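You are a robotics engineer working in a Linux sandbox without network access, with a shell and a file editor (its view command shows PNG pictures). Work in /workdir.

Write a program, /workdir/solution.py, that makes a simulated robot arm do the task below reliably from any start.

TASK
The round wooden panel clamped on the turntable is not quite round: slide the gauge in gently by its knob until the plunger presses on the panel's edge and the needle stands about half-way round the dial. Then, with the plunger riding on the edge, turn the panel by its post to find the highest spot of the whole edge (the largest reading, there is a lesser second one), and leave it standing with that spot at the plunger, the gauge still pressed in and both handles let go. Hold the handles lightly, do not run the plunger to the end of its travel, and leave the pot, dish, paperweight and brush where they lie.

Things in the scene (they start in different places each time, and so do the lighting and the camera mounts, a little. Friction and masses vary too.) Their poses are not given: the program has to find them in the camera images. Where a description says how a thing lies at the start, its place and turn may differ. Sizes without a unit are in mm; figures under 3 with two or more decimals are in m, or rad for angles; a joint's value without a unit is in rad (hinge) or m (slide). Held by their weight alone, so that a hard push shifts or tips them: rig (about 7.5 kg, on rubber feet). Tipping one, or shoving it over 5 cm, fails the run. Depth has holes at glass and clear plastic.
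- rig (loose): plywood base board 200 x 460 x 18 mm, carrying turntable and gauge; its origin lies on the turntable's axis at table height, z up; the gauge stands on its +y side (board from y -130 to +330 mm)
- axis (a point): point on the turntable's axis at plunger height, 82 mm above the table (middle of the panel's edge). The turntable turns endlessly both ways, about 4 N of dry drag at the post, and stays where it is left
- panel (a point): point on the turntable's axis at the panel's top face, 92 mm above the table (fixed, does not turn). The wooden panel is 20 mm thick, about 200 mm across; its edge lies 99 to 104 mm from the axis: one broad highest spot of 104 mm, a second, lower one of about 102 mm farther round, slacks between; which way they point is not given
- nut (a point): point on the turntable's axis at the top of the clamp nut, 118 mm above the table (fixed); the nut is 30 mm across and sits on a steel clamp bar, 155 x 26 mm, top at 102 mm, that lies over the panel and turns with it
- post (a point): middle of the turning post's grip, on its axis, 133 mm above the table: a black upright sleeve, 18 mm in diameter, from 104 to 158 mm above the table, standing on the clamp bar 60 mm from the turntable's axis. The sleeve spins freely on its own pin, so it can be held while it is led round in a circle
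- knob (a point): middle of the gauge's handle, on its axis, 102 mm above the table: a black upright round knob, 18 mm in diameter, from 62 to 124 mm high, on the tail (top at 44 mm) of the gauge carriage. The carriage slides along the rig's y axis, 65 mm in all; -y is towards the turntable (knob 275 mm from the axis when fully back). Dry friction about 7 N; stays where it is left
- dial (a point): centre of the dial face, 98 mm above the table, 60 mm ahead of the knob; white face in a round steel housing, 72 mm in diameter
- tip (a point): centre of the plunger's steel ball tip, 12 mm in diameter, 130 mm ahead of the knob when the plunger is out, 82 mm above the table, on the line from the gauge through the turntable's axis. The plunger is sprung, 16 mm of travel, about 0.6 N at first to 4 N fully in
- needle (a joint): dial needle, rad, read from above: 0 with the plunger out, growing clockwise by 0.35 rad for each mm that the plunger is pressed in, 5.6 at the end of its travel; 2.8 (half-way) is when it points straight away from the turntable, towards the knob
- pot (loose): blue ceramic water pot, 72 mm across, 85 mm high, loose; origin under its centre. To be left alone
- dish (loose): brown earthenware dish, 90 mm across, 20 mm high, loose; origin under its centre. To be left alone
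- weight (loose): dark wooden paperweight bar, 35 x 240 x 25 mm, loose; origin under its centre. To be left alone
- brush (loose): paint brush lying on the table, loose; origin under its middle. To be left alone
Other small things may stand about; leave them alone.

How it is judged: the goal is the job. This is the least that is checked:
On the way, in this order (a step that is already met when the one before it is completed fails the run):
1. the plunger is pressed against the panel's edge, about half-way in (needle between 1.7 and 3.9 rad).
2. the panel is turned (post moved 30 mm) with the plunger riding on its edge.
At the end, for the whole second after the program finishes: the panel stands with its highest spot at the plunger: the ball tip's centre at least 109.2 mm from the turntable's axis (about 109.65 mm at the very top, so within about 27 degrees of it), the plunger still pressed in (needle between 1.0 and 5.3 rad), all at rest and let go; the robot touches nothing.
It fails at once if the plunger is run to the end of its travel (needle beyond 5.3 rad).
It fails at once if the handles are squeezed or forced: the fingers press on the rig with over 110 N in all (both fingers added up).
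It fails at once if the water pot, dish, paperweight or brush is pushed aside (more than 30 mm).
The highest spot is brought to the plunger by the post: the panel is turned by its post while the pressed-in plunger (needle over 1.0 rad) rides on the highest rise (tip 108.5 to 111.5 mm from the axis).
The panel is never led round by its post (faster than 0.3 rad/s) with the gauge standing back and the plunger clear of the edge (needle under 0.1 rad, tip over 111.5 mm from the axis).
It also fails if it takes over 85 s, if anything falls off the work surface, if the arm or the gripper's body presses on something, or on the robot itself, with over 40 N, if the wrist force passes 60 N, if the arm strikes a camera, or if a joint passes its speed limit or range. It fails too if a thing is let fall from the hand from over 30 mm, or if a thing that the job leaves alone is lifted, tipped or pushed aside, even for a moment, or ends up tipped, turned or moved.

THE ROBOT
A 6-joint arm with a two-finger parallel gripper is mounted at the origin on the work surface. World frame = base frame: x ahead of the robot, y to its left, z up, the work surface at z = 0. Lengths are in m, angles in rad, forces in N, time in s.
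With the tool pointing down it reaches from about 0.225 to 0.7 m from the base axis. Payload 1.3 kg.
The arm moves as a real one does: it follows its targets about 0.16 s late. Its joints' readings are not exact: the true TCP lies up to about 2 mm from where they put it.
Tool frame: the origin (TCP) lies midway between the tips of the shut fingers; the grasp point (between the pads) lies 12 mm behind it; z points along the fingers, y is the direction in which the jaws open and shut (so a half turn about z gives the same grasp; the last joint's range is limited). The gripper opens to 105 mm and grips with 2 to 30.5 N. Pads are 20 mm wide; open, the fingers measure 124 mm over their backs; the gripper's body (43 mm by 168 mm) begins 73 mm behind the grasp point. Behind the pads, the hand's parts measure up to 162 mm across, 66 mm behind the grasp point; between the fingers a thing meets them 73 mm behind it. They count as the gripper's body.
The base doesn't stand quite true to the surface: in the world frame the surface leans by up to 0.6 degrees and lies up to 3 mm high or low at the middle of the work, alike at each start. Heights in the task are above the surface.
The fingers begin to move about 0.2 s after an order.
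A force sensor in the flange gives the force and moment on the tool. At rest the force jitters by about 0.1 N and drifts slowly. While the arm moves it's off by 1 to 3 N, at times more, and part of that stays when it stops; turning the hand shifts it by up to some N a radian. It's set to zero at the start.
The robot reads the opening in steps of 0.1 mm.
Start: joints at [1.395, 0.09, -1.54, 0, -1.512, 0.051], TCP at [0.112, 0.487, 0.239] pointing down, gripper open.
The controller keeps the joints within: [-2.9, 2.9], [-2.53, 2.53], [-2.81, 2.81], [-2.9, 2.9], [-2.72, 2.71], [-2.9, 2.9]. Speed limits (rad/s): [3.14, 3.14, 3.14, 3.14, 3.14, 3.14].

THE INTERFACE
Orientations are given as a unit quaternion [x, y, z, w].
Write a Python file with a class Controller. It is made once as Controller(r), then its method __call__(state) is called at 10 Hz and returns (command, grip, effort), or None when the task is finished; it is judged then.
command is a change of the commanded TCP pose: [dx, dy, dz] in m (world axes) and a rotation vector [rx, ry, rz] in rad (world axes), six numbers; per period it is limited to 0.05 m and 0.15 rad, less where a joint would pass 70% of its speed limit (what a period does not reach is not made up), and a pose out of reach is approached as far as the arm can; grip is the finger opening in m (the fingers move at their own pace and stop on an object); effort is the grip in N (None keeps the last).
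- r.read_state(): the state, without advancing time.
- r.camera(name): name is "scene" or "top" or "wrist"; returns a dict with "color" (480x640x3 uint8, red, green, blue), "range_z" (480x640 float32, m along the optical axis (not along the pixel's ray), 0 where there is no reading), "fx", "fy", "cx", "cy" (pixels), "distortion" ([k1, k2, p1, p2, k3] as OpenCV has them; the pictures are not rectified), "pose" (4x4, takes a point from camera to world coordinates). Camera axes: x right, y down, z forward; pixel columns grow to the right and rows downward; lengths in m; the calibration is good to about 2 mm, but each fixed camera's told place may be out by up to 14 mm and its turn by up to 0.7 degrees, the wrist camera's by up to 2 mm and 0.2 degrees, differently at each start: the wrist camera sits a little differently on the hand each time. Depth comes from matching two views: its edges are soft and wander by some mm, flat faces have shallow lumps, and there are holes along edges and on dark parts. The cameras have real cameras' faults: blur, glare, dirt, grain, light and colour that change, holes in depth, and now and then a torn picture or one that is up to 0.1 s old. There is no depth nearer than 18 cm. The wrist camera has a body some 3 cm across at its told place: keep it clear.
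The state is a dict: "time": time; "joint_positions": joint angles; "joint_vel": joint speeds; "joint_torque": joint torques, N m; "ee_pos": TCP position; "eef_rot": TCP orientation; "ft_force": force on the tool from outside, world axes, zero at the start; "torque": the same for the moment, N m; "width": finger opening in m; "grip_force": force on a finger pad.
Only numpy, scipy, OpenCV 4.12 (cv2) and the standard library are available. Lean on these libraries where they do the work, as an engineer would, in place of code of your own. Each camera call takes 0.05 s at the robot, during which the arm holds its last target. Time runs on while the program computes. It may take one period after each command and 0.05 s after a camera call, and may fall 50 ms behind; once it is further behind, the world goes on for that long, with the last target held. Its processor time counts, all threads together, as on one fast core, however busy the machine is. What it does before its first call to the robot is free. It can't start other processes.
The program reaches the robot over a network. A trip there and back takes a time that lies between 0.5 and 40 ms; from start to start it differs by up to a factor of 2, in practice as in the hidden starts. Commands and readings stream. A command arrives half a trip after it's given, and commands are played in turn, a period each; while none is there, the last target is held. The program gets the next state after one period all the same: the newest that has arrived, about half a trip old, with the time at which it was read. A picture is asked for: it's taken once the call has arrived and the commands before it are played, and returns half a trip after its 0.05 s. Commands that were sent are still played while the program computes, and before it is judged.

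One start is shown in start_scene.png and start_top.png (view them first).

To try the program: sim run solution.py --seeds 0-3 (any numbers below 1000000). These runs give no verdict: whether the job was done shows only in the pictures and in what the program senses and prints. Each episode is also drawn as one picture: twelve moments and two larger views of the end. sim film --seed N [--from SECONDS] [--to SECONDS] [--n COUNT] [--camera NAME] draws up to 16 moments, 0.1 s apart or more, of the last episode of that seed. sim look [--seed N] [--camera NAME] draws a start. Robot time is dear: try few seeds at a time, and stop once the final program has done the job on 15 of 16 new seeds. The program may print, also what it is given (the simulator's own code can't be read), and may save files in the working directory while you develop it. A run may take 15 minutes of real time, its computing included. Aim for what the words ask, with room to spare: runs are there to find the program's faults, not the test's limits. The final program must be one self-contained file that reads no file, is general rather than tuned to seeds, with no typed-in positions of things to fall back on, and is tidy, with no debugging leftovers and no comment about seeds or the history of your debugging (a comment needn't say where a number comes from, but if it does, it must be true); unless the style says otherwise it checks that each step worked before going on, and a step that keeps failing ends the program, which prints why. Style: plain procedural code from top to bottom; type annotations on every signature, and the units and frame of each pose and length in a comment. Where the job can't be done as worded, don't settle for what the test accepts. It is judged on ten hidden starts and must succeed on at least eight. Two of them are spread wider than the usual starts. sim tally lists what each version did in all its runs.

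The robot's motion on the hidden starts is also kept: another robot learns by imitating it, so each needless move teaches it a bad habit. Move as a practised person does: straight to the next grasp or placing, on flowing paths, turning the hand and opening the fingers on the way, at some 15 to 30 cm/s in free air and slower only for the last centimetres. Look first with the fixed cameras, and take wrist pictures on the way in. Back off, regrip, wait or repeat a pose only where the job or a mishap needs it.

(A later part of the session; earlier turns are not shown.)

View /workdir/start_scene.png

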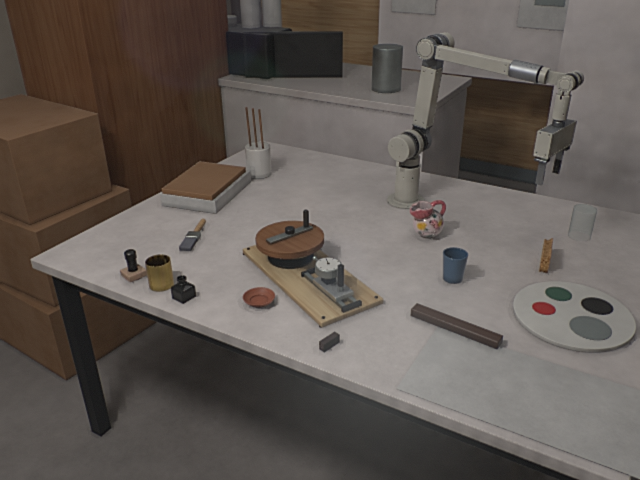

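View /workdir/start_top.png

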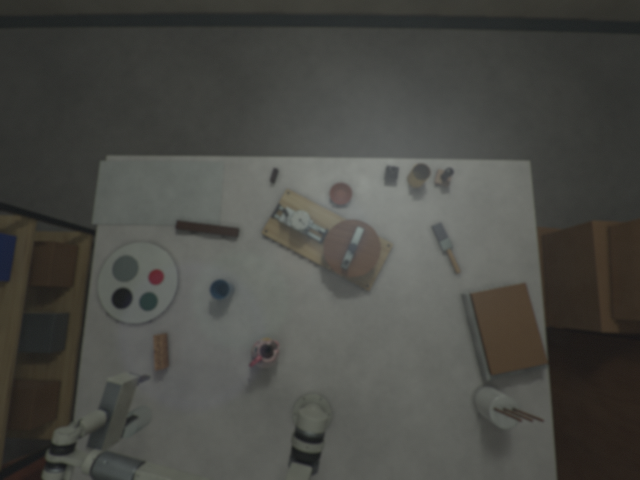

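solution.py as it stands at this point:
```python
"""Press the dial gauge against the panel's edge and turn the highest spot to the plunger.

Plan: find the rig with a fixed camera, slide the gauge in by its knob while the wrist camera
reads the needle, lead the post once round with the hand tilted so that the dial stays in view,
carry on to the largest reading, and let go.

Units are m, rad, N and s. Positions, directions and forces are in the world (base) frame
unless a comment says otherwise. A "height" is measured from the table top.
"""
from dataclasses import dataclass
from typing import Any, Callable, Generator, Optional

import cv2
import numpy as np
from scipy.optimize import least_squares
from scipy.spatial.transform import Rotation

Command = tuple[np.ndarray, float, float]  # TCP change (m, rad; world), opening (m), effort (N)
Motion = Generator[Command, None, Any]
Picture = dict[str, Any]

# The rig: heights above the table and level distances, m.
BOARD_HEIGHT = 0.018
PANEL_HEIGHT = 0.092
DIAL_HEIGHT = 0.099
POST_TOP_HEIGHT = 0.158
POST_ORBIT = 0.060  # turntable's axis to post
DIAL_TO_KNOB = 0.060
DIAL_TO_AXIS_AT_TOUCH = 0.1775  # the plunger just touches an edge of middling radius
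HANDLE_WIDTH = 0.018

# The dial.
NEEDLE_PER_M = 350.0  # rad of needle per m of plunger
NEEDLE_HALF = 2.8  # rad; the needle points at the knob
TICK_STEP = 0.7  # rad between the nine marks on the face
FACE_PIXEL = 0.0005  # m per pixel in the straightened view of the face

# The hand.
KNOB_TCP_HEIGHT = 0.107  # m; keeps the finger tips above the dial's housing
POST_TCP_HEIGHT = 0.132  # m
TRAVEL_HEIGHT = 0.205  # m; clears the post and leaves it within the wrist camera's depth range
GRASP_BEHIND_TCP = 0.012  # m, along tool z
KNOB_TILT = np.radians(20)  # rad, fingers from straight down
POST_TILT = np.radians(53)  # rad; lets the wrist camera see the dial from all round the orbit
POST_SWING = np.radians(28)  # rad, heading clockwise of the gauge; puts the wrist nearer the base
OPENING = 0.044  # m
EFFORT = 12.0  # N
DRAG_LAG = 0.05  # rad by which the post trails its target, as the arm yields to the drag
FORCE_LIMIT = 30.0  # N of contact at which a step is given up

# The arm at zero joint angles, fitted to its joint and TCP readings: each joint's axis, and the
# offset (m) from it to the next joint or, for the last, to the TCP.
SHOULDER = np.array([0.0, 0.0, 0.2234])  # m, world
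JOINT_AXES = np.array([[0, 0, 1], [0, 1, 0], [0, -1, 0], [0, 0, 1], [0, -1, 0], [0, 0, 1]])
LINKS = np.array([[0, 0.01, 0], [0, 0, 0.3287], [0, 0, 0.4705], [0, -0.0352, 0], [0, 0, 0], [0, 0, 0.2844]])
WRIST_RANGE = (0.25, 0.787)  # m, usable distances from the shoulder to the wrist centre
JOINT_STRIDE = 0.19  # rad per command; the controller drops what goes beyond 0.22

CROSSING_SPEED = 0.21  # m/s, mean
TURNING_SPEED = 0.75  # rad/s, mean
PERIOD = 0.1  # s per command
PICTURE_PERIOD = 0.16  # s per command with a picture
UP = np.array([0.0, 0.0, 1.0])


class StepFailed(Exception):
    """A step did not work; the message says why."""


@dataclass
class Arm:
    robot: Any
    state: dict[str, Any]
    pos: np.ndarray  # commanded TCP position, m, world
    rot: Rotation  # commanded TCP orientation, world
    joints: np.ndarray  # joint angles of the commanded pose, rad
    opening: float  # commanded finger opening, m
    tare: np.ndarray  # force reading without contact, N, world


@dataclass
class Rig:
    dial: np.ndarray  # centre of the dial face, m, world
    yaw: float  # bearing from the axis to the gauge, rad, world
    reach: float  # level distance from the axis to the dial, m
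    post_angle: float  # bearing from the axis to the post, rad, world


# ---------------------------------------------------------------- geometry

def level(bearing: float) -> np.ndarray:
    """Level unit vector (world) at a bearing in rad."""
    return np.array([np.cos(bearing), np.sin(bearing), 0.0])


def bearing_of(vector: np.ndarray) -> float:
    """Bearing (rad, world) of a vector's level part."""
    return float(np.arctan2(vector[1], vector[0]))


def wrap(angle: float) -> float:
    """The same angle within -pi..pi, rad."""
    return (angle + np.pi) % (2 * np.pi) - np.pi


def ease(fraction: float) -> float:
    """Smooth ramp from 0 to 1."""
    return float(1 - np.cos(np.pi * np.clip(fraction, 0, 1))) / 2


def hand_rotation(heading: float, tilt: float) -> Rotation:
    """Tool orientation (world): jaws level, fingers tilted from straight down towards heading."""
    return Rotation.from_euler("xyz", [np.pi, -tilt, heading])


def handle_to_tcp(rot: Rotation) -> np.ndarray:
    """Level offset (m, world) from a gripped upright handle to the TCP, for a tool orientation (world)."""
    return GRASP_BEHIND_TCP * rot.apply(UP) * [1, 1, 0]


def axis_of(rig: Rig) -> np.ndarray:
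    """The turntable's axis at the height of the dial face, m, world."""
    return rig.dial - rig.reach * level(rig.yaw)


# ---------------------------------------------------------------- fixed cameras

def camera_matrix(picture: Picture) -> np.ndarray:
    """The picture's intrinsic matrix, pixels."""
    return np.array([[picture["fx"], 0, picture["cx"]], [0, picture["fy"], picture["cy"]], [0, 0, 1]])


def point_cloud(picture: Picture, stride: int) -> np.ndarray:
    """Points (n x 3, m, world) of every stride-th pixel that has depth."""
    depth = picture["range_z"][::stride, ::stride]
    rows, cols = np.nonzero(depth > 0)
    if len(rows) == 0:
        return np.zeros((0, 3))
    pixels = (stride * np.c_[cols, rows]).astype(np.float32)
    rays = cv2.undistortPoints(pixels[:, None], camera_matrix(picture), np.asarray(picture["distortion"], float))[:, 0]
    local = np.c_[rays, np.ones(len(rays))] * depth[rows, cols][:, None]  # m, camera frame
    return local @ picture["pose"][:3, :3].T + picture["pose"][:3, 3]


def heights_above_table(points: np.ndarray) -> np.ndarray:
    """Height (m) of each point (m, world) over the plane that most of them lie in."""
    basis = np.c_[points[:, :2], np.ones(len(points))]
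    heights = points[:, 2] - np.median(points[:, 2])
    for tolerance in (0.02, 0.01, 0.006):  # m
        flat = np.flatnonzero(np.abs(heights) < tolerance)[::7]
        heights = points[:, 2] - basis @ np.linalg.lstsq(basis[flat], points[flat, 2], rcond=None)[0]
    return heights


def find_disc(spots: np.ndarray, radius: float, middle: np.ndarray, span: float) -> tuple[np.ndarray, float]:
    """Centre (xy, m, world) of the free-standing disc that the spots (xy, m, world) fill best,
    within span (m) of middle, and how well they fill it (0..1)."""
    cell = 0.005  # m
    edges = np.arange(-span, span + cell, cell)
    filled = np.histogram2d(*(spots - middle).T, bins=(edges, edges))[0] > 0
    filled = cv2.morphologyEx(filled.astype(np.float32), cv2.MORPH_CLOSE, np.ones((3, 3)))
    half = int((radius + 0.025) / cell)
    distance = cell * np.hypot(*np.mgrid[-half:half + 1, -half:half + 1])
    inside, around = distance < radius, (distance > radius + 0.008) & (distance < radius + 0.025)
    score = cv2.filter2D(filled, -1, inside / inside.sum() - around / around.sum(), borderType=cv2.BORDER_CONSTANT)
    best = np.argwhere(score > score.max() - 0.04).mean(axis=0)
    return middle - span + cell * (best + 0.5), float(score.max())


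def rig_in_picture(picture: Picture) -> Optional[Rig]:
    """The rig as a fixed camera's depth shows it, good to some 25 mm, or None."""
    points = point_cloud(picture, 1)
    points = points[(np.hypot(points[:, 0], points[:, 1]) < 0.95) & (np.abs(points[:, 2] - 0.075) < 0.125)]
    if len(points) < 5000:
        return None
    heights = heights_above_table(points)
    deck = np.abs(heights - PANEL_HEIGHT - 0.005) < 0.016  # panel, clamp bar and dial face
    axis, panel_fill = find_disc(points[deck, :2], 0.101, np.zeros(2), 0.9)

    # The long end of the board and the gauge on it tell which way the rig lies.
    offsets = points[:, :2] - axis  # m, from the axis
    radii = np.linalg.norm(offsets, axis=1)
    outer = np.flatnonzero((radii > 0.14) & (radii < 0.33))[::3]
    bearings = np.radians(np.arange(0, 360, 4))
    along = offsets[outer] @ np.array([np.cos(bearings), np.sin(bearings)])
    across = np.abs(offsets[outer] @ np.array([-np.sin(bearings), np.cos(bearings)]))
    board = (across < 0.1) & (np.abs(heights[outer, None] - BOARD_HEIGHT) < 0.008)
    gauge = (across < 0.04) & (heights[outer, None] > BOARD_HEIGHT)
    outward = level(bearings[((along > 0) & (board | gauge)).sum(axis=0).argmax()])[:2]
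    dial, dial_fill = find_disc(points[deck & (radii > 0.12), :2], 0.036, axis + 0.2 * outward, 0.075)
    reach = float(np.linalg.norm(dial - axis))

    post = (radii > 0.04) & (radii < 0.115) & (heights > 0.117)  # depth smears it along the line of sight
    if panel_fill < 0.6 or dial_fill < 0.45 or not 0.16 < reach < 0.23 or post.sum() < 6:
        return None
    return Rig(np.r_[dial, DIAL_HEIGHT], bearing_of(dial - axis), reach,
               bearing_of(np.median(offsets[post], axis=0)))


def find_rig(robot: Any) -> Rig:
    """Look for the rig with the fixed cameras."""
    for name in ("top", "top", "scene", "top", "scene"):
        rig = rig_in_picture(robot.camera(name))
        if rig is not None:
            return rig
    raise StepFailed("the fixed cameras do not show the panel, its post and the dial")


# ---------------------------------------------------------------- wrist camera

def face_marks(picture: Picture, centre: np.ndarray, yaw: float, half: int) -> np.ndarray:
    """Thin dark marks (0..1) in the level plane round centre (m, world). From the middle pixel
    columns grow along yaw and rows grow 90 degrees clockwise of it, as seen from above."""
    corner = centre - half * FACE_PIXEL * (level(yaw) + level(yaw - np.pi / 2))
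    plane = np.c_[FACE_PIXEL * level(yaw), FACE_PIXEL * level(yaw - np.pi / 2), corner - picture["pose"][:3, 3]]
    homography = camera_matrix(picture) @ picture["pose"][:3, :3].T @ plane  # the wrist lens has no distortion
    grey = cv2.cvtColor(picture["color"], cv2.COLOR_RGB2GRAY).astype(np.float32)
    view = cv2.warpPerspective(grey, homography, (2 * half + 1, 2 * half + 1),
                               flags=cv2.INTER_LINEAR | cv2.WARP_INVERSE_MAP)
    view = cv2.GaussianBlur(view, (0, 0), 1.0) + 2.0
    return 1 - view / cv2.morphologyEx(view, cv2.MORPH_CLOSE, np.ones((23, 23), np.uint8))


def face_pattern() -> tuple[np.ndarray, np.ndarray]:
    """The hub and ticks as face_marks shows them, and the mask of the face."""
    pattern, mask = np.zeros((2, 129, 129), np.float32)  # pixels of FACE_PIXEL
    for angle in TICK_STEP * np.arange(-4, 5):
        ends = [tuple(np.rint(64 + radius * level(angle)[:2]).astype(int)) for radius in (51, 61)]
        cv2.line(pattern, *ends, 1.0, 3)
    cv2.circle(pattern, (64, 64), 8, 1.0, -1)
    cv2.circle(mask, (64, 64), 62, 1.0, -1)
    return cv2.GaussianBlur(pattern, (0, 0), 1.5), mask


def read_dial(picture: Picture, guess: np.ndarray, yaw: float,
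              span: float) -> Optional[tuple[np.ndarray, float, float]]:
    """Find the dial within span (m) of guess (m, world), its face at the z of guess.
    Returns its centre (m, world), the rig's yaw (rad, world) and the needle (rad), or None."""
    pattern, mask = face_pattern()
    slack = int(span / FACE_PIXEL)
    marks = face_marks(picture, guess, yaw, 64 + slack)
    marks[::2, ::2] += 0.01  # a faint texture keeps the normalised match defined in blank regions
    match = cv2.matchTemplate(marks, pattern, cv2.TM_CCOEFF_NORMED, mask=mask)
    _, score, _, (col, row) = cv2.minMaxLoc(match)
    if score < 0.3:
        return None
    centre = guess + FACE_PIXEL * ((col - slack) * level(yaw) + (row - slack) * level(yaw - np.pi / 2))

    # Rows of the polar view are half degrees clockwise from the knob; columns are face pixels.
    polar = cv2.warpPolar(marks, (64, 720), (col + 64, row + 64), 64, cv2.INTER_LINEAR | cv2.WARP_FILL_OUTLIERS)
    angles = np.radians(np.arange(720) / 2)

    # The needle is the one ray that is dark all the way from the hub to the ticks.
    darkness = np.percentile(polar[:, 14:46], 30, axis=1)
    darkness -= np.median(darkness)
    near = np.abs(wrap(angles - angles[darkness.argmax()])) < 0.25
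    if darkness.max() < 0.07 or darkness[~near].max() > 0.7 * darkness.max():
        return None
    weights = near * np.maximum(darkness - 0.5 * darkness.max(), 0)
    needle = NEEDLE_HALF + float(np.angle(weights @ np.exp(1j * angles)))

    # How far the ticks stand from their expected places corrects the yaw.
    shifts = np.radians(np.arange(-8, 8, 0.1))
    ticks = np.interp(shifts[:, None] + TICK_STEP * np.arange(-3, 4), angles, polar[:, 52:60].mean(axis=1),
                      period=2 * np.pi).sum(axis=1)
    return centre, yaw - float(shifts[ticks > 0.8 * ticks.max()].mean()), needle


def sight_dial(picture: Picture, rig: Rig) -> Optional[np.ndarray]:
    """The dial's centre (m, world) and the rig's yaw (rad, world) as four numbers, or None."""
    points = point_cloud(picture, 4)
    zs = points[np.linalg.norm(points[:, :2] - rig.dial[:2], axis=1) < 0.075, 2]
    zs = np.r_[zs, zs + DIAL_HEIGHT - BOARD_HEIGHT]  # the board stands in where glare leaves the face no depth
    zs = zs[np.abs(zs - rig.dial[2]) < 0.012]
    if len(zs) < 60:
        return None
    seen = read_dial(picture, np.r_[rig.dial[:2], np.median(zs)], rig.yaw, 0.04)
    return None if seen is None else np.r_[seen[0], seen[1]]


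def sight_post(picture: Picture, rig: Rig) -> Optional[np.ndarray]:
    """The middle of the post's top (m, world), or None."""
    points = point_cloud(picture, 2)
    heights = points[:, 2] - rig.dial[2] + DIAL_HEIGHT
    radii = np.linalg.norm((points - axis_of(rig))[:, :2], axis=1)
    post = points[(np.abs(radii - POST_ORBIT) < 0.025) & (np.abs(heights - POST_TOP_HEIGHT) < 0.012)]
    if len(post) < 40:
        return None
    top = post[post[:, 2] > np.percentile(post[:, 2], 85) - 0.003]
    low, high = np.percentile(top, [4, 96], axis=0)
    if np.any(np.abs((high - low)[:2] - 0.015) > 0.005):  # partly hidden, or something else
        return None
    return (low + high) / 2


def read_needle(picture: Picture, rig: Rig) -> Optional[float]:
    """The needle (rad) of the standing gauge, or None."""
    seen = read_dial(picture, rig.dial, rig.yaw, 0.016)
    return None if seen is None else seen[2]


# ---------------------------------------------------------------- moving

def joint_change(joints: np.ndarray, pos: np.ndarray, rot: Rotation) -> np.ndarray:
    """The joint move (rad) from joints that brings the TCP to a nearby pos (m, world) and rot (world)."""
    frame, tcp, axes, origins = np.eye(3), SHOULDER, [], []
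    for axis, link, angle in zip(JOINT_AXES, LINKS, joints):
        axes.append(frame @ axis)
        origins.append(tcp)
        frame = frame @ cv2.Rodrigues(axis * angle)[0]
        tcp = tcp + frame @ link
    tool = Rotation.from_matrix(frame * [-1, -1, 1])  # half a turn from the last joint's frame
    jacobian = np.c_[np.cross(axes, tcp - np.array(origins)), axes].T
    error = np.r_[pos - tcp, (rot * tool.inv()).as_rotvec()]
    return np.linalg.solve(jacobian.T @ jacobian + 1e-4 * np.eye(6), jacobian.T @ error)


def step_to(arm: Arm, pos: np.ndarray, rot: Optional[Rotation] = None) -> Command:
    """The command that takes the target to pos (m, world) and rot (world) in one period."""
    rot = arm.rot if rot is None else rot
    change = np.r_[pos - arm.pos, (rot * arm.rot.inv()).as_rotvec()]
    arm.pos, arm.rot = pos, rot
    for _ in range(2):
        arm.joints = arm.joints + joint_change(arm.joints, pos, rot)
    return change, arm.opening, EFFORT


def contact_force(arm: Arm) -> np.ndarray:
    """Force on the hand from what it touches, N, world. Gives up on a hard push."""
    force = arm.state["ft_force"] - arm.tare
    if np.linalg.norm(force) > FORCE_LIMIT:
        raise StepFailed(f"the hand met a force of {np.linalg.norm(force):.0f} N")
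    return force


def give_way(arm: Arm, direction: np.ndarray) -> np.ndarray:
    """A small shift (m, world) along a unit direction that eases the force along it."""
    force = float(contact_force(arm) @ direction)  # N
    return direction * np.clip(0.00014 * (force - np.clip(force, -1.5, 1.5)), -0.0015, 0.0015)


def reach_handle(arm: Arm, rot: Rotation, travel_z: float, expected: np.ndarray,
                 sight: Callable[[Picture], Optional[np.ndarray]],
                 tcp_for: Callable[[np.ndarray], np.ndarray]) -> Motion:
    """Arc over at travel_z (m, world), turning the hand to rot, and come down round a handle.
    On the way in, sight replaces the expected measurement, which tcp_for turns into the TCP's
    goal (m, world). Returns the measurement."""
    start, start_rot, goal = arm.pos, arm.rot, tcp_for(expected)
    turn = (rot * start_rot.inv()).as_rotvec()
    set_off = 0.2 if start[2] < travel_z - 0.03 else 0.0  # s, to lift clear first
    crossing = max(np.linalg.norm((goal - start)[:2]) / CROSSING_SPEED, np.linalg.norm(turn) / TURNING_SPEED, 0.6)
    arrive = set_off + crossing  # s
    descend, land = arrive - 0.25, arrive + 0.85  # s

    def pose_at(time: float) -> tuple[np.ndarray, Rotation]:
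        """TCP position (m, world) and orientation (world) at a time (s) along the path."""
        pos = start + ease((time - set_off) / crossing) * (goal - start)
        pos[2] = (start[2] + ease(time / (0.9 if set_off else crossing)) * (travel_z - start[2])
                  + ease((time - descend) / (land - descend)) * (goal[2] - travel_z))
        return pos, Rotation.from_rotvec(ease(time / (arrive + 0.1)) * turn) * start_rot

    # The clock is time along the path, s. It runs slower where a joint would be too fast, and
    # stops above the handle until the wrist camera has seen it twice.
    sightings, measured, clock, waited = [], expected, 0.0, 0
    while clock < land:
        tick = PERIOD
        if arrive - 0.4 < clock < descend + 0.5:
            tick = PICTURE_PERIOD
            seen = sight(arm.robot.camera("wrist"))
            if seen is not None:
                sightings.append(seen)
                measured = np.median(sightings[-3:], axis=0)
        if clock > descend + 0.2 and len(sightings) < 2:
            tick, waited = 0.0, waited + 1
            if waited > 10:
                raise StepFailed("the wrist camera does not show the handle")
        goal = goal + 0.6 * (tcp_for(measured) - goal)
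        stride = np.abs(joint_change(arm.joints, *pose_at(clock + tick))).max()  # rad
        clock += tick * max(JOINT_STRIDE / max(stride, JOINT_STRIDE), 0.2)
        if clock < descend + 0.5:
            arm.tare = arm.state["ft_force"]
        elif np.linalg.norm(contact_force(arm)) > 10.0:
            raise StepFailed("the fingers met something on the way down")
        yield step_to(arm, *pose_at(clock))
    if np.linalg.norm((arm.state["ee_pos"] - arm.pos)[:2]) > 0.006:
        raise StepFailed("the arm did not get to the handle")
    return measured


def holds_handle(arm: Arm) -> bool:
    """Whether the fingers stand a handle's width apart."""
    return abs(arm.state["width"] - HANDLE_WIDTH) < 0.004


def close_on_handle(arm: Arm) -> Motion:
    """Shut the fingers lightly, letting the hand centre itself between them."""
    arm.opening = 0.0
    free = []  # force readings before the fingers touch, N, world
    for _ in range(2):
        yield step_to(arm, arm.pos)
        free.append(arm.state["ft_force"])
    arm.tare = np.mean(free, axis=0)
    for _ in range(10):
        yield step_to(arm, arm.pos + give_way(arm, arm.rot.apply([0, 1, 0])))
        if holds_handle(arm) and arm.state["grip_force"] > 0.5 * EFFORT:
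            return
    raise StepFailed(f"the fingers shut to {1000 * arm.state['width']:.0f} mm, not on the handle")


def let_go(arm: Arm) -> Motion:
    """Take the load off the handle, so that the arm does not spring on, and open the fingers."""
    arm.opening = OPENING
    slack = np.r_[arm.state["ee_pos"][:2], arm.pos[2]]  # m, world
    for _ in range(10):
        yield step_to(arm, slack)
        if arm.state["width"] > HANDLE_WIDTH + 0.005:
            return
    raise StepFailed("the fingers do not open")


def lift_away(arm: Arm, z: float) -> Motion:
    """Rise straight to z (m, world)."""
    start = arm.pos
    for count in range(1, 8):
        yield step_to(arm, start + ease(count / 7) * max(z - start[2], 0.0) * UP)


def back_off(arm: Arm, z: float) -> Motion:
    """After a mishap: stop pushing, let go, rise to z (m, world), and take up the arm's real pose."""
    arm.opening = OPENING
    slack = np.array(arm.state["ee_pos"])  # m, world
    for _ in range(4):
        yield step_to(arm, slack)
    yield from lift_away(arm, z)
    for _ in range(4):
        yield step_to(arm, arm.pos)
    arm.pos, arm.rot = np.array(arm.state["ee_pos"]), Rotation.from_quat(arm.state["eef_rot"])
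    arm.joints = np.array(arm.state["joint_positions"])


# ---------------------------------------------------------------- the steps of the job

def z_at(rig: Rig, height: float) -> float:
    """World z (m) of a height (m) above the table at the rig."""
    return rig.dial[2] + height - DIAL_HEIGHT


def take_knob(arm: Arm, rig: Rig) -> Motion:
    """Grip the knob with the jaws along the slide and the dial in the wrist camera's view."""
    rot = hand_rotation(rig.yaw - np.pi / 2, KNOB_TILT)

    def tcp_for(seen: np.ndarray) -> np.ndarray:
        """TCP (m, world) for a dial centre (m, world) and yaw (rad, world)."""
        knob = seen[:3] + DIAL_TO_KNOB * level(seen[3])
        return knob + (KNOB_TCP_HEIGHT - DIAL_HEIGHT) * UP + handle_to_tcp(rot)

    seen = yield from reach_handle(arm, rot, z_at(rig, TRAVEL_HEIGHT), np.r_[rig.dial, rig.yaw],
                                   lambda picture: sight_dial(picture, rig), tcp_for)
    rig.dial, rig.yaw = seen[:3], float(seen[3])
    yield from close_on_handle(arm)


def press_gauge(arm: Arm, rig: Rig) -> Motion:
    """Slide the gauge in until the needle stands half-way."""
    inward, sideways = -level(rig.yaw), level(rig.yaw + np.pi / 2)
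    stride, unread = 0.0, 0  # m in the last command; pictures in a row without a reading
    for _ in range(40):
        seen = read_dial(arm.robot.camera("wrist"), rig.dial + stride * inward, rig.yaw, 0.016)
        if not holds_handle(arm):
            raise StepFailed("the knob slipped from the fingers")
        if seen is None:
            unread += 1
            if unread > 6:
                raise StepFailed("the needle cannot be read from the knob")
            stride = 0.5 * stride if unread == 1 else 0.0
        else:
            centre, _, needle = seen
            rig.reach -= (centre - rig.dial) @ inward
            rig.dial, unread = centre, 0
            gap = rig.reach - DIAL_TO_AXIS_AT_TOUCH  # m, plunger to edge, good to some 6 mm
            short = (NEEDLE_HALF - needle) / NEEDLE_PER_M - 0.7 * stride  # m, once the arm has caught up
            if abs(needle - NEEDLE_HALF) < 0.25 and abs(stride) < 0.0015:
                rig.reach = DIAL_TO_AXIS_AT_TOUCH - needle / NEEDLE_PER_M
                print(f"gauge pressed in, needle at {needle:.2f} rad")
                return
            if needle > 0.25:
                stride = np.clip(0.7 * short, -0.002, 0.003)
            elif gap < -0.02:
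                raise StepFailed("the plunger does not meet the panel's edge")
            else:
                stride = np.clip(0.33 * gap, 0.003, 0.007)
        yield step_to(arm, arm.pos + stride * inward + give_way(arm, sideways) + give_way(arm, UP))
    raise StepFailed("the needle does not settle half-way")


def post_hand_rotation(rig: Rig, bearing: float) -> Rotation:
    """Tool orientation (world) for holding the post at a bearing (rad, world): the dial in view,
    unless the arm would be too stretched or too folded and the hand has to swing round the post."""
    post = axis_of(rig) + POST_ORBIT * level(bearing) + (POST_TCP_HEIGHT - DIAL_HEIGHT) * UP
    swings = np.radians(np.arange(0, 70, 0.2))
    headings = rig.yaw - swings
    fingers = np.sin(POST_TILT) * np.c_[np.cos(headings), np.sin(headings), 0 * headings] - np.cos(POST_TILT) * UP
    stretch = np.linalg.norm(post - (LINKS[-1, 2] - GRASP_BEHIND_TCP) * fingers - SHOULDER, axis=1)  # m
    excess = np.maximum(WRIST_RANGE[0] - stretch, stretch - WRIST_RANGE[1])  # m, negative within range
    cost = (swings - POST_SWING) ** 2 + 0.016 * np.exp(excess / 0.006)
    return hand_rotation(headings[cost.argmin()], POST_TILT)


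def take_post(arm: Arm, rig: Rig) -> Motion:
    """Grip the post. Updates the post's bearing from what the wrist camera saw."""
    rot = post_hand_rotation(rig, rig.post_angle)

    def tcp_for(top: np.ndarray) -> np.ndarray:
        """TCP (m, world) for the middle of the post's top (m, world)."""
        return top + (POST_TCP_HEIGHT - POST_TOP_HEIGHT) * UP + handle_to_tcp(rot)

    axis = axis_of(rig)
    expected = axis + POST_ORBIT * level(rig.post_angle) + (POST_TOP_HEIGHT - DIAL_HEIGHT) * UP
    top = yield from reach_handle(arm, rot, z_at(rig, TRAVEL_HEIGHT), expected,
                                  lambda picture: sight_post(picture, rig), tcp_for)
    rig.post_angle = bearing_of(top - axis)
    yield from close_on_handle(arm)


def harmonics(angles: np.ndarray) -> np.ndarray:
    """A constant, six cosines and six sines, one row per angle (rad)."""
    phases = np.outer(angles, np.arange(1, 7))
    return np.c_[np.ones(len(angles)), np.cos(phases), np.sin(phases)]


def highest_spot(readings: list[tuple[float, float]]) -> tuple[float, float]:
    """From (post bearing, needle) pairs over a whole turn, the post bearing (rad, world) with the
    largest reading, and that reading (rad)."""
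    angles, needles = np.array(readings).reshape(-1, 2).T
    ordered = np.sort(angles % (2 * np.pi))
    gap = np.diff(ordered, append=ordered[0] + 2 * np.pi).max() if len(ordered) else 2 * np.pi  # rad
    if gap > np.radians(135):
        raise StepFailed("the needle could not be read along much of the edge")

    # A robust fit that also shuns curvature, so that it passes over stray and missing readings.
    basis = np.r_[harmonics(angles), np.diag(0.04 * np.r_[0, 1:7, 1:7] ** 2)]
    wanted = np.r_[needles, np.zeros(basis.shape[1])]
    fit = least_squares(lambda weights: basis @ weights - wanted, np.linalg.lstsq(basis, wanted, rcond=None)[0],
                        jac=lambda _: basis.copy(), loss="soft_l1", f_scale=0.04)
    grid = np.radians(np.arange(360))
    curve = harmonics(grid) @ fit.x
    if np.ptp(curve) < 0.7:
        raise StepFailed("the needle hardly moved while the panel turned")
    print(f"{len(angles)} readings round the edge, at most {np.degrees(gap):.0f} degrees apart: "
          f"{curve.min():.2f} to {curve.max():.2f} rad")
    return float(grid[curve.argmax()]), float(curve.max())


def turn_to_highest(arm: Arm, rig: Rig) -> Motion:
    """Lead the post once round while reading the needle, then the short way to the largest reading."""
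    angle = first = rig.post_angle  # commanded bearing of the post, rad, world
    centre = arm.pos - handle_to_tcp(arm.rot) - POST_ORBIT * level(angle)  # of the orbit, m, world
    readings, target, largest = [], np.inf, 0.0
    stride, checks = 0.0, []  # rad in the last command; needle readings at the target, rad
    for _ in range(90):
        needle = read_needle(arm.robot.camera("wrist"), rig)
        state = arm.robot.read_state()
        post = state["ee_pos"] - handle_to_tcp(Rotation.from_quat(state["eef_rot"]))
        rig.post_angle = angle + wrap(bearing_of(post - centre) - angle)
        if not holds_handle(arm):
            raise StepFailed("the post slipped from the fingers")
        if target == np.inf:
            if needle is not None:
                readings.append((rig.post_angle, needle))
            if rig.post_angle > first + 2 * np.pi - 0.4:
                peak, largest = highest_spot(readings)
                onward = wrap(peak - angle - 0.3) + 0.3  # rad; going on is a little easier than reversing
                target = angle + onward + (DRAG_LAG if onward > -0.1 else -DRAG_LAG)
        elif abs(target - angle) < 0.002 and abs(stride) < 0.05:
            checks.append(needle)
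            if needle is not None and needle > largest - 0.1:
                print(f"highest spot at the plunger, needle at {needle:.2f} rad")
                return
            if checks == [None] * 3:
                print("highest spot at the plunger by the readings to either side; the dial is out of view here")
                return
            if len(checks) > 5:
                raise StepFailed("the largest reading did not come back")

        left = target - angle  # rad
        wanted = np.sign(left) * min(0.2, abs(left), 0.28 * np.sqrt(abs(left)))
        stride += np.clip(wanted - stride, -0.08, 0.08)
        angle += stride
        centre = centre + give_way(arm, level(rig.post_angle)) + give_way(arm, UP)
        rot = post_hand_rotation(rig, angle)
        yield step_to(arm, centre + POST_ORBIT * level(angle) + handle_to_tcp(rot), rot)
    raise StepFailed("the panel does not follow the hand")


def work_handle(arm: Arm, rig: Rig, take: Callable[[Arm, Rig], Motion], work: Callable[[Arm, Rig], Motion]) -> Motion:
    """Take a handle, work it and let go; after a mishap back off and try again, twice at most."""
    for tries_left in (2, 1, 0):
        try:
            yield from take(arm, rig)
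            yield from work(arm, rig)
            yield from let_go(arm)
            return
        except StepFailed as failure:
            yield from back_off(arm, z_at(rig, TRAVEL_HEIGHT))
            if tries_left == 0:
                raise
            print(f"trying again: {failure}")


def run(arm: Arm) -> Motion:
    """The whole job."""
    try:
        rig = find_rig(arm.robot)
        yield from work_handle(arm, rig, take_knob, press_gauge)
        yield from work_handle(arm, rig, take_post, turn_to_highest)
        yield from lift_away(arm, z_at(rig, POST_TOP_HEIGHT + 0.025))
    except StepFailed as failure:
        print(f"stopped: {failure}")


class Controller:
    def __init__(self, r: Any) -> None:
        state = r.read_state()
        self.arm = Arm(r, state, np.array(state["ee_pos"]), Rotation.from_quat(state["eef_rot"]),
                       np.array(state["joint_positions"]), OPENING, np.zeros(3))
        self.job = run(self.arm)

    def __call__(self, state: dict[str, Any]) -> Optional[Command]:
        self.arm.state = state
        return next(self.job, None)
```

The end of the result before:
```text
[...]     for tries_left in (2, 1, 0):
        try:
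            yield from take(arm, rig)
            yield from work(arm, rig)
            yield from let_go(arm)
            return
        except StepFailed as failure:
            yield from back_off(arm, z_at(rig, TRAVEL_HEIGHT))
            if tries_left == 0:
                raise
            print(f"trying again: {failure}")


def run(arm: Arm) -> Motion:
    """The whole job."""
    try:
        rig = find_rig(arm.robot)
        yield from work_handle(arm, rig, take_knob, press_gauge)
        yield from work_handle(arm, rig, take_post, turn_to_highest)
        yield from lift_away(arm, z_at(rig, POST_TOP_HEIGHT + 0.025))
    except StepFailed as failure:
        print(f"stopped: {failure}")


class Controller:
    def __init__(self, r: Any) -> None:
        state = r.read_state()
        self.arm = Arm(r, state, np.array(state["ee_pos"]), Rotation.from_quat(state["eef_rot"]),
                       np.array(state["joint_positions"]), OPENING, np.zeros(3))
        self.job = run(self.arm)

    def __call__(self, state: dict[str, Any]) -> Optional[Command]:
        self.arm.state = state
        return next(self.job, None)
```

```bash
cd /workdir; python3 - <<'E'
s=open('solution.py').read()
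def rep(a,b):
    global s
    assert s.count(a)==1,a
    s=s.replace(a,b)
rep("if abs(needle - NEEDLE_HALF) < 0.25 and","if -0.25 < needle - NEEDLE_HALF < 0.5 and")
rep("def wrap(angle: float) -> float:","def wrap(angle: float | np.ndarray) -> float | np.ndarray:")
rep('''    """Lead the post once round while reading the needle, then the short way to the largest reading."""''','''    """Lead the post once round while reading the needle, then the short way to the largest
    reading. Returns that reading (rad)."""''')
rep('''needle at {needle:.2f} rad")
                return
            if checks''','''needle at {needle:.2f} rad")
                return largest
            if checks''')
rep('''the dial is out of view here")
                return
''','''the dial is out of view here")
                return largest
''')
rep('''    """Take a handle, work it and let go; after a mishap back off and try again, twice at most."""''','''    """Take a handle, work it and let go; after a mishap back off and try again, twice at most.
    Returns what work returns."""''')
rep('''            yield from work(arm, rig)
            yield from let_go(arm)
            return
''','''            result = yield from work(arm, rig)
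            yield from let_go(arm)
            return result
''')
rep('''        yield from work_handle(arm, rig, take_post, turn_to_highest)
        yield from lift_away(arm, z_at(rig, POST_TOP_HEIGHT + 0.025))
''','''        largest = yield from work_handle(arm, rig, take_post, turn_to_highest)
        yield from lift_away(arm, z_at(rig, POST_TOP_HEIGHT + 0.025))
        yield from check_left_standing(arm, rig, largest)
''')
rep('''def run(arm''','''def check_left_standing(arm: Arm, rig: Rig, largest: float) -> Motion:
    """As the hand comes to rest, see that the needle still shows the largest reading (rad)."""
    yield step_to(arm, arm.pos)
    needle = read_needle(arm.robot.camera("wrist"), rig)
    if needle is None:
        print("done; the dial could not be read after letting go")
    elif needle < largest - 0.15:
        raise StepFailed(f"the needle fell to {needle:.2f} rad as the post was let go")
    else:
        print(f"done; both handles let go, needle at {needle:.2f} rad")


def run(arm''')
open('solution.py','w').write(s)
E
awk 'length>120{print FILENAME": "FNR}' solution.py; sim run solution.py --seeds 100-107 | grep -v drawn
```

```text
seed 100: ran (19.18 s)
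  peaks (forces smoothed over 0.04 s; joint_speed as a share of its limit): {'wrist_N': 10.71, 'joint_speed': 0.64}
  printed:
    gauge pressed in, needle at 2.78 rad
    33 readings round the edge, at most 14 degrees apart: 2.15 to 3.61 rad
    highest spot at the plunger, needle at 3.61 rad
    done; both handles let go, needle at 3.60 rad
seed 101: ran (19.47 s)
  peaks (forces smoothed over 0.04 s; joint_speed as a share of its limit): {'wrist_N': 10.32, 'joint_speed': 0.54}
  printed:
    gauge pressed in, needle at 2.56 rad
    33 readings round the edge, at most 14 degrees apart: 2.57 to 4.05 rad
    highest spot at the plunger, needle at 4.03 rad
    done; both handles let go, needle at 4.04 rad
seed 102: ran (19.71 s)
  peaks (forces smoothed over 0.04 s; joint_speed as a share of its limit): {'wrist_N': 12.26, 'joint_speed': 0.61}
  printed:
    gauge pressed in, needle at 2.83 rad
    33 readings round the edge, at most 17 degrees apart: 2.11 to 3.56 rad
    highest spot at the plunger, needle at 3.53 rad
    done; both handles let go, needle at 3.55 rad
seed 103: ran (19.31 s)
  peaks (forces smoothed over 0.04 s; joint_speed as a share of its limit): {'wrist_N': 12.91, 'joint_speed': 0.61}
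  printed:
    gauge pressed in, needle at 2.89 rad
    33 readings round the edge, at most 14 degrees apart: 2.45 to 3.95 rad
    highest spot at the plunger, needle at 3.94 rad
    done; both handles let go, needle at 3.91 rad
seed 104: ran (20.79 s)
  peaks (forces smoothed over 0.04 s; joint_speed as a share of its limit): {'wrist_N': 17.93, 'joint_speed': 0.62}
  printed:
    gauge pressed in, needle at 2.71 rad
    33 readings round the edge, at most 16 degrees apart: 2.38 to 3.86 rad
    highest spot at the plunger, needle at 3.83 rad
    done; both handles let go, needle at 3.85 rad
seed 105: ran (19.75 s)
  peaks (forces smoothed over 0.04 s; joint_speed as a share of its limit): {'wrist_N': 10.35, 'joint_speed': 0.57}
  printed:
    gauge pressed in, needle at 2.61 rad
    33 readings round the edge, at most 15 degrees apart: 2.33 to 3.81 rad
    highest spot at the plunger, needle at 3.80 rad
    done; both handles let go, needle at 3.82 rad
seed 106: ran (19.05 s)
  peaks (forces smoothed over 0.04 s; joint_speed as a share of its limit): {'wrist_N': 10.74, 'joint_speed': 0.5}
  printed:
    gauge pressed in, needle at 2.77 rad
    33 readings round the edge, at most 16 degrees apart: 2.17 to 3.66 rad
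    highest spot at the plunger, needle at 3.63 rad
    done; both handles let go, needle at 3.64 rad
seed 107: ran (20.93 s, 0.05 s of it while the program computed)
  peaks (forces smoothed over 0.04 s; joint_speed as a share of its limit): {'wrist_N': 12.42, 'joint_speed': 0.59}
  printed:
    gauge pressed in, needle at 2.63 rad
    33 readings round the edge, at most 18 degrees apart: 2.05 to 3.54 rad
    highest spot at the plunger, needle at 3.54 rad
    done; both handles let go, needle at 3.52 rad
8 run
```

```bash
cd /workdir; sim run solution.py --seeds 108-115 | grep -v drawn; python3 - <<'E'
import cv2,glob,numpy as np
fs=[sorted(glob.glob('pics/film_*_%d.png'%s))[-1] for s in range(100,116)]
ims=[cv2.resize(cv2.imread(f)[675:],None,fx=.5,fy=.5,interpolation=cv2.INTER_AREA) for f in fs]
ims+=[ims[0]*0]*2
cv2.imwrite('a.png',np.vstack([np.hstack(ims[i:i+3]) for i in range(0,18,3)]))
E
sim tally
```

View /workdir/a.png

```text
seed 108: ran (19.91 s)
  peaks (forces smoothed over 0.04 s; joint_speed as a share of its limit): {'wrist_N': 11.39, 'joint_speed': 0.6}
  printed:
    gauge pressed in, needle at 2.85 rad
    33 readings round the edge, at most 15 degrees apart: 2.89 to 4.37 rad
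    highest spot at the plunger, needle at 4.36 rad
    done; both handles let go, needle at 4.35 rad
seed 109: ran (19.33 s)
  peaks (forces smoothed over 0.04 s; joint_speed as a share of its limit): {'wrist_N': 10.84, 'joint_speed': 0.6}
  printed:
    gauge pressed in, needle at 2.84 rad
    33 readings round the edge, at most 14 degrees apart: 2.06 to 3.52 rad
    highest spot at the plunger, needle at 3.51 rad
    done; both handles let go, needle at 3.51 rad
seed 110: ran (19.97 s)
  peaks (forces smoothed over 0.04 s; joint_speed as a share of its limit): {'wrist_N': 10.43, 'joint_speed': 0.58}
  printed:
    gauge pressed in, needle at 2.84 rad
    33 readings round the edge, at most 13 degrees apart: 2.88 to 4.36 rad
    highest spot at the plunger, needle at 4.34 rad
    done; both handles let go, needle at 4.37 rad
seed 111: ran (19.72 s)
  peaks (forces smoothed over 0.04 s; joint_speed as a share of its limit): {'wrist_N': 11.69, 'joint_speed': 0.6}
  printed:
    gauge pressed in, needle at 2.81 rad
    33 readings round the edge, at most 16 degrees apart: 2.20 to 3.66 rad
    highest spot at the plunger, needle at 3.67 rad
    done; both handles let go, needle at 3.67 rad
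seed 112: ran (18.92 s)
  peaks (forces smoothed over 0.04 s; joint_speed as a share of its limit): {'wrist_N': 11.62, 'joint_speed': 0.62}
  printed:
    gauge pressed in, needle at 2.78 rad
    33 readings round the edge, at most 14 degrees apart: 2.43 to 3.93 rad
    highest spot at the plunger, needle at 3.91 rad
    done; both handles let go, needle at 3.93 rad
seed 113: ran (19.97 s)
  peaks (forces smoothed over 0.04 s; joint_speed as a share of its limit): {'wrist_N': 12.04, 'joint_speed': 0.44}
  printed:
    gauge pressed in, needle at 2.64 rad
    33 readings round the edge, at most 15 degrees apart: 2.08 to 3.55 rad
    highest spot at the plunger, needle at 3.55 rad
    done; both handles let go, needle at 3.55 rad
seed 114: ran (20.57 s)
  peaks (forces smoothed over 0.04 s; joint_speed as a share of its limit): {'wrist_N': 11.71, 'joint_speed': 0.6}
  printed:
    gauge pressed in, needle at 2.73 rad
    33 readings round the edge, at most 15 degrees apart: 2.01 to 3.53 rad
    highest spot at the plunger, needle at 3.53 rad
    done; both handles let go, needle at 3.53 rad
seed 115: ran (18.97 s)
  peaks (forces smoothed over 0.04 s; joint_speed as a share of its limit): {'wrist_N': 12.08, 'joint_speed': 0.57}
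  printed:
    gauge pressed in, needle at 2.64 rad
    33 readings round the edge, at most 15 degrees apart: 1.94 to 3.43 rad
    highest spot at the plunger, needle at 3.41 rad
    done; both handles let go, needle at 3.41 rad
8 run
version 1, cap.py: 8 runs, on seeds 0-7; peak wrist force 0 N, highest fall 0 mm, largest shift of a thing to be left alone 0 mm
version 2, explore.py: 2 runs, on seeds 0-1; peak wrist force 1 N, highest fall 0 mm, largest shift of a thing to be left alone 0 mm
version 3, dev.py: 2 runs, on seeds 0-1; peak wrist force 17 N, highest fall 0 mm, largest shift of a thing to be left alone 0 mm
version 4, dev.py: 2 runs, on seeds 2-3; peak wrist force 26 N, highest fall 0 mm, largest shift of a thing to be left alone 0 mm
version 5, dev.py: 3 runs, on seeds 2-4; peak wrist force 15 N, highest fall 0 mm, largest shift of a thing to be left alone 0 mm
version 6, dev.py: 6 runs, on seeds 2,5-9; peak wrist force 17 N, highest fall 0 mm, largest shift of a thing to be left alone 0 mm
version 7, survey.py: 45 runs, on seeds 10-54; peak wrist force 0 N, highest fall 0 mm, largest shift of a thing to be left alone 0 mm
version 8, dev.py: 6 runs, on seeds 9,14,32,44,53-54; peak wrist force 15 N, highest fall 0 mm, largest shift of a thing to be left alone 0 mm
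version 9, solution.py as it stands: 16 runs, on seeds 100-115; peak wrist force 18 N, highest fall 0 mm, largest shift of a thing to be left alone 0 mm
```

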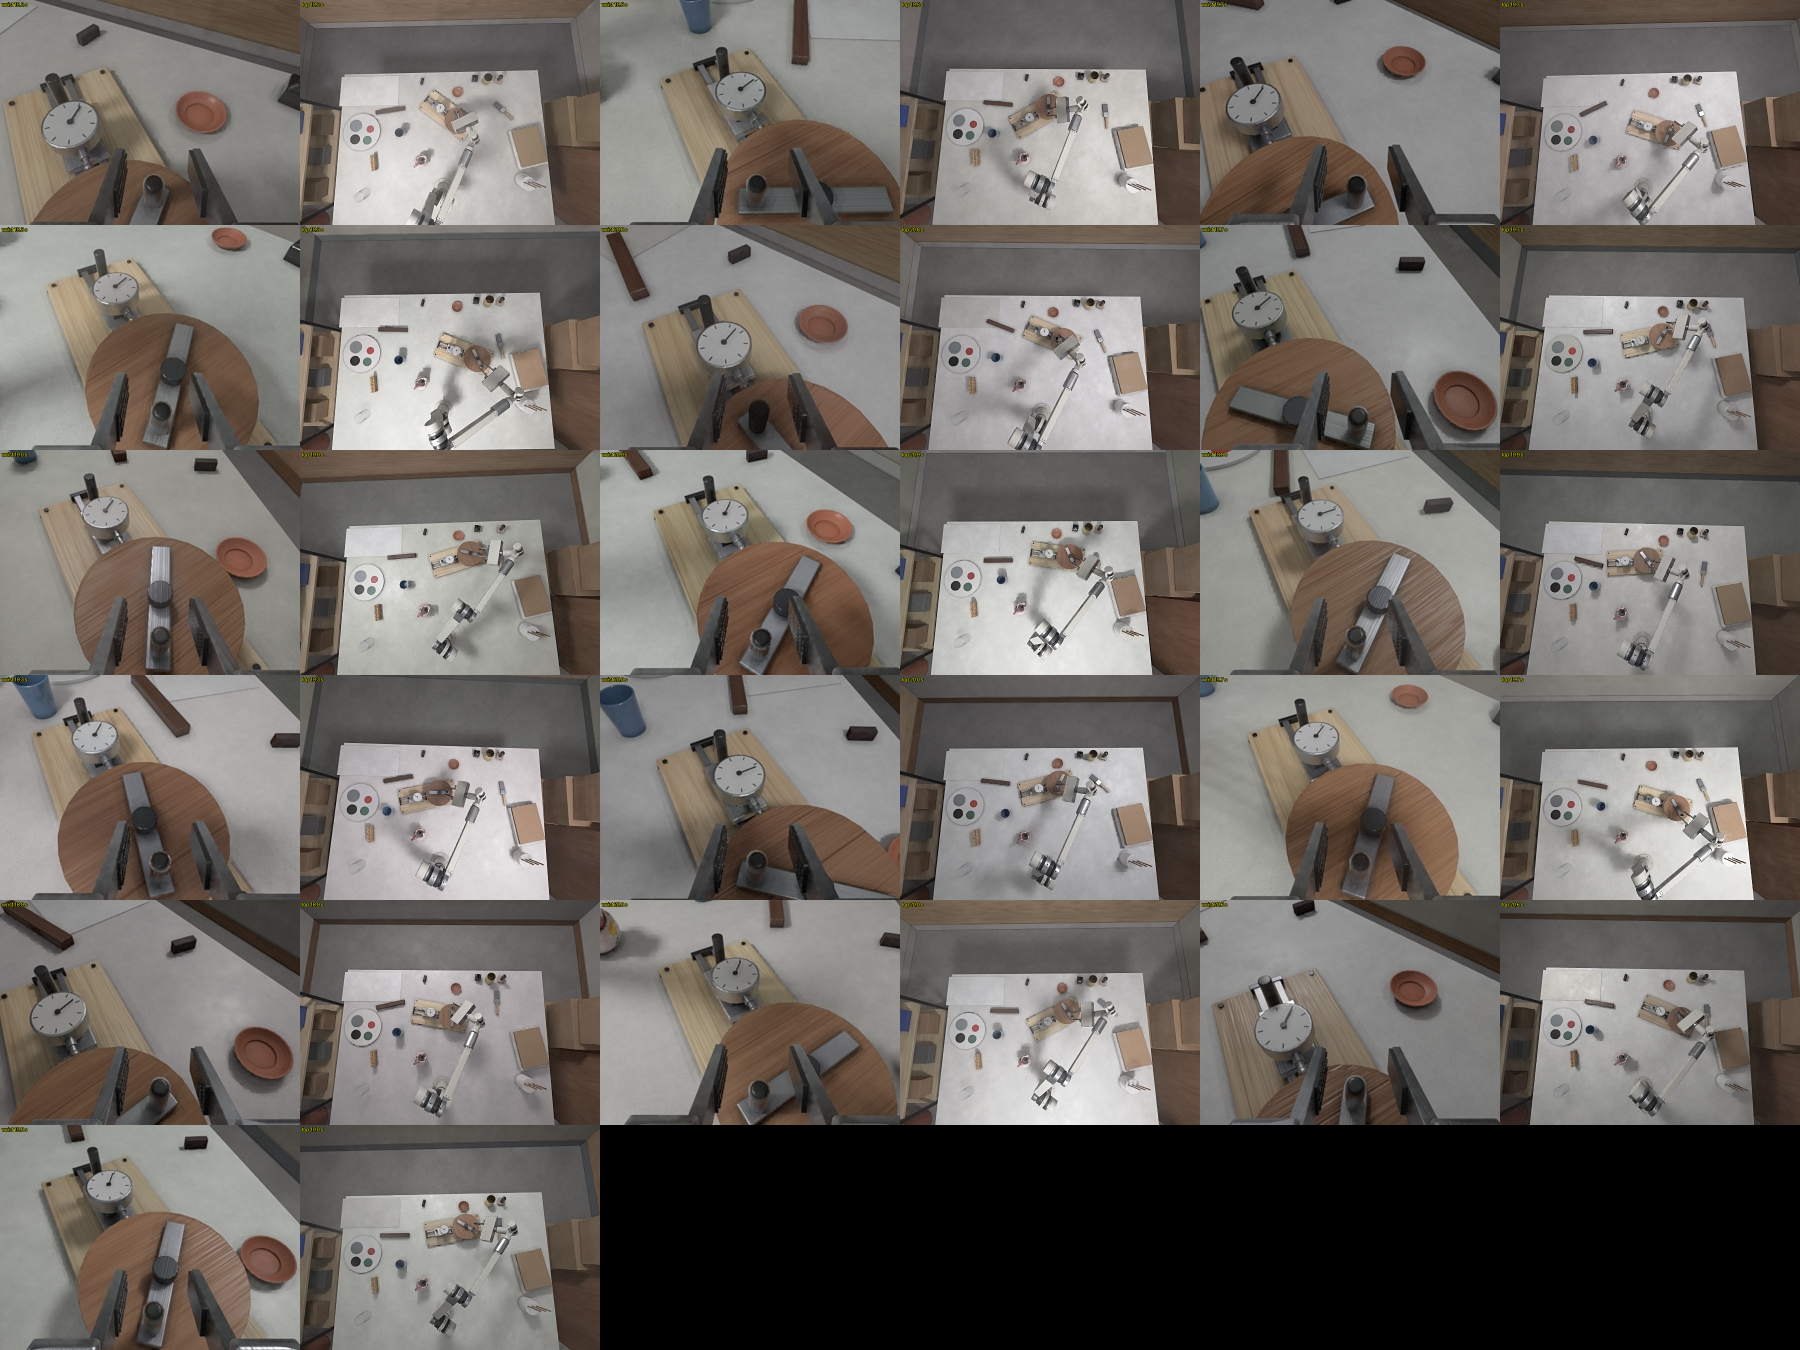

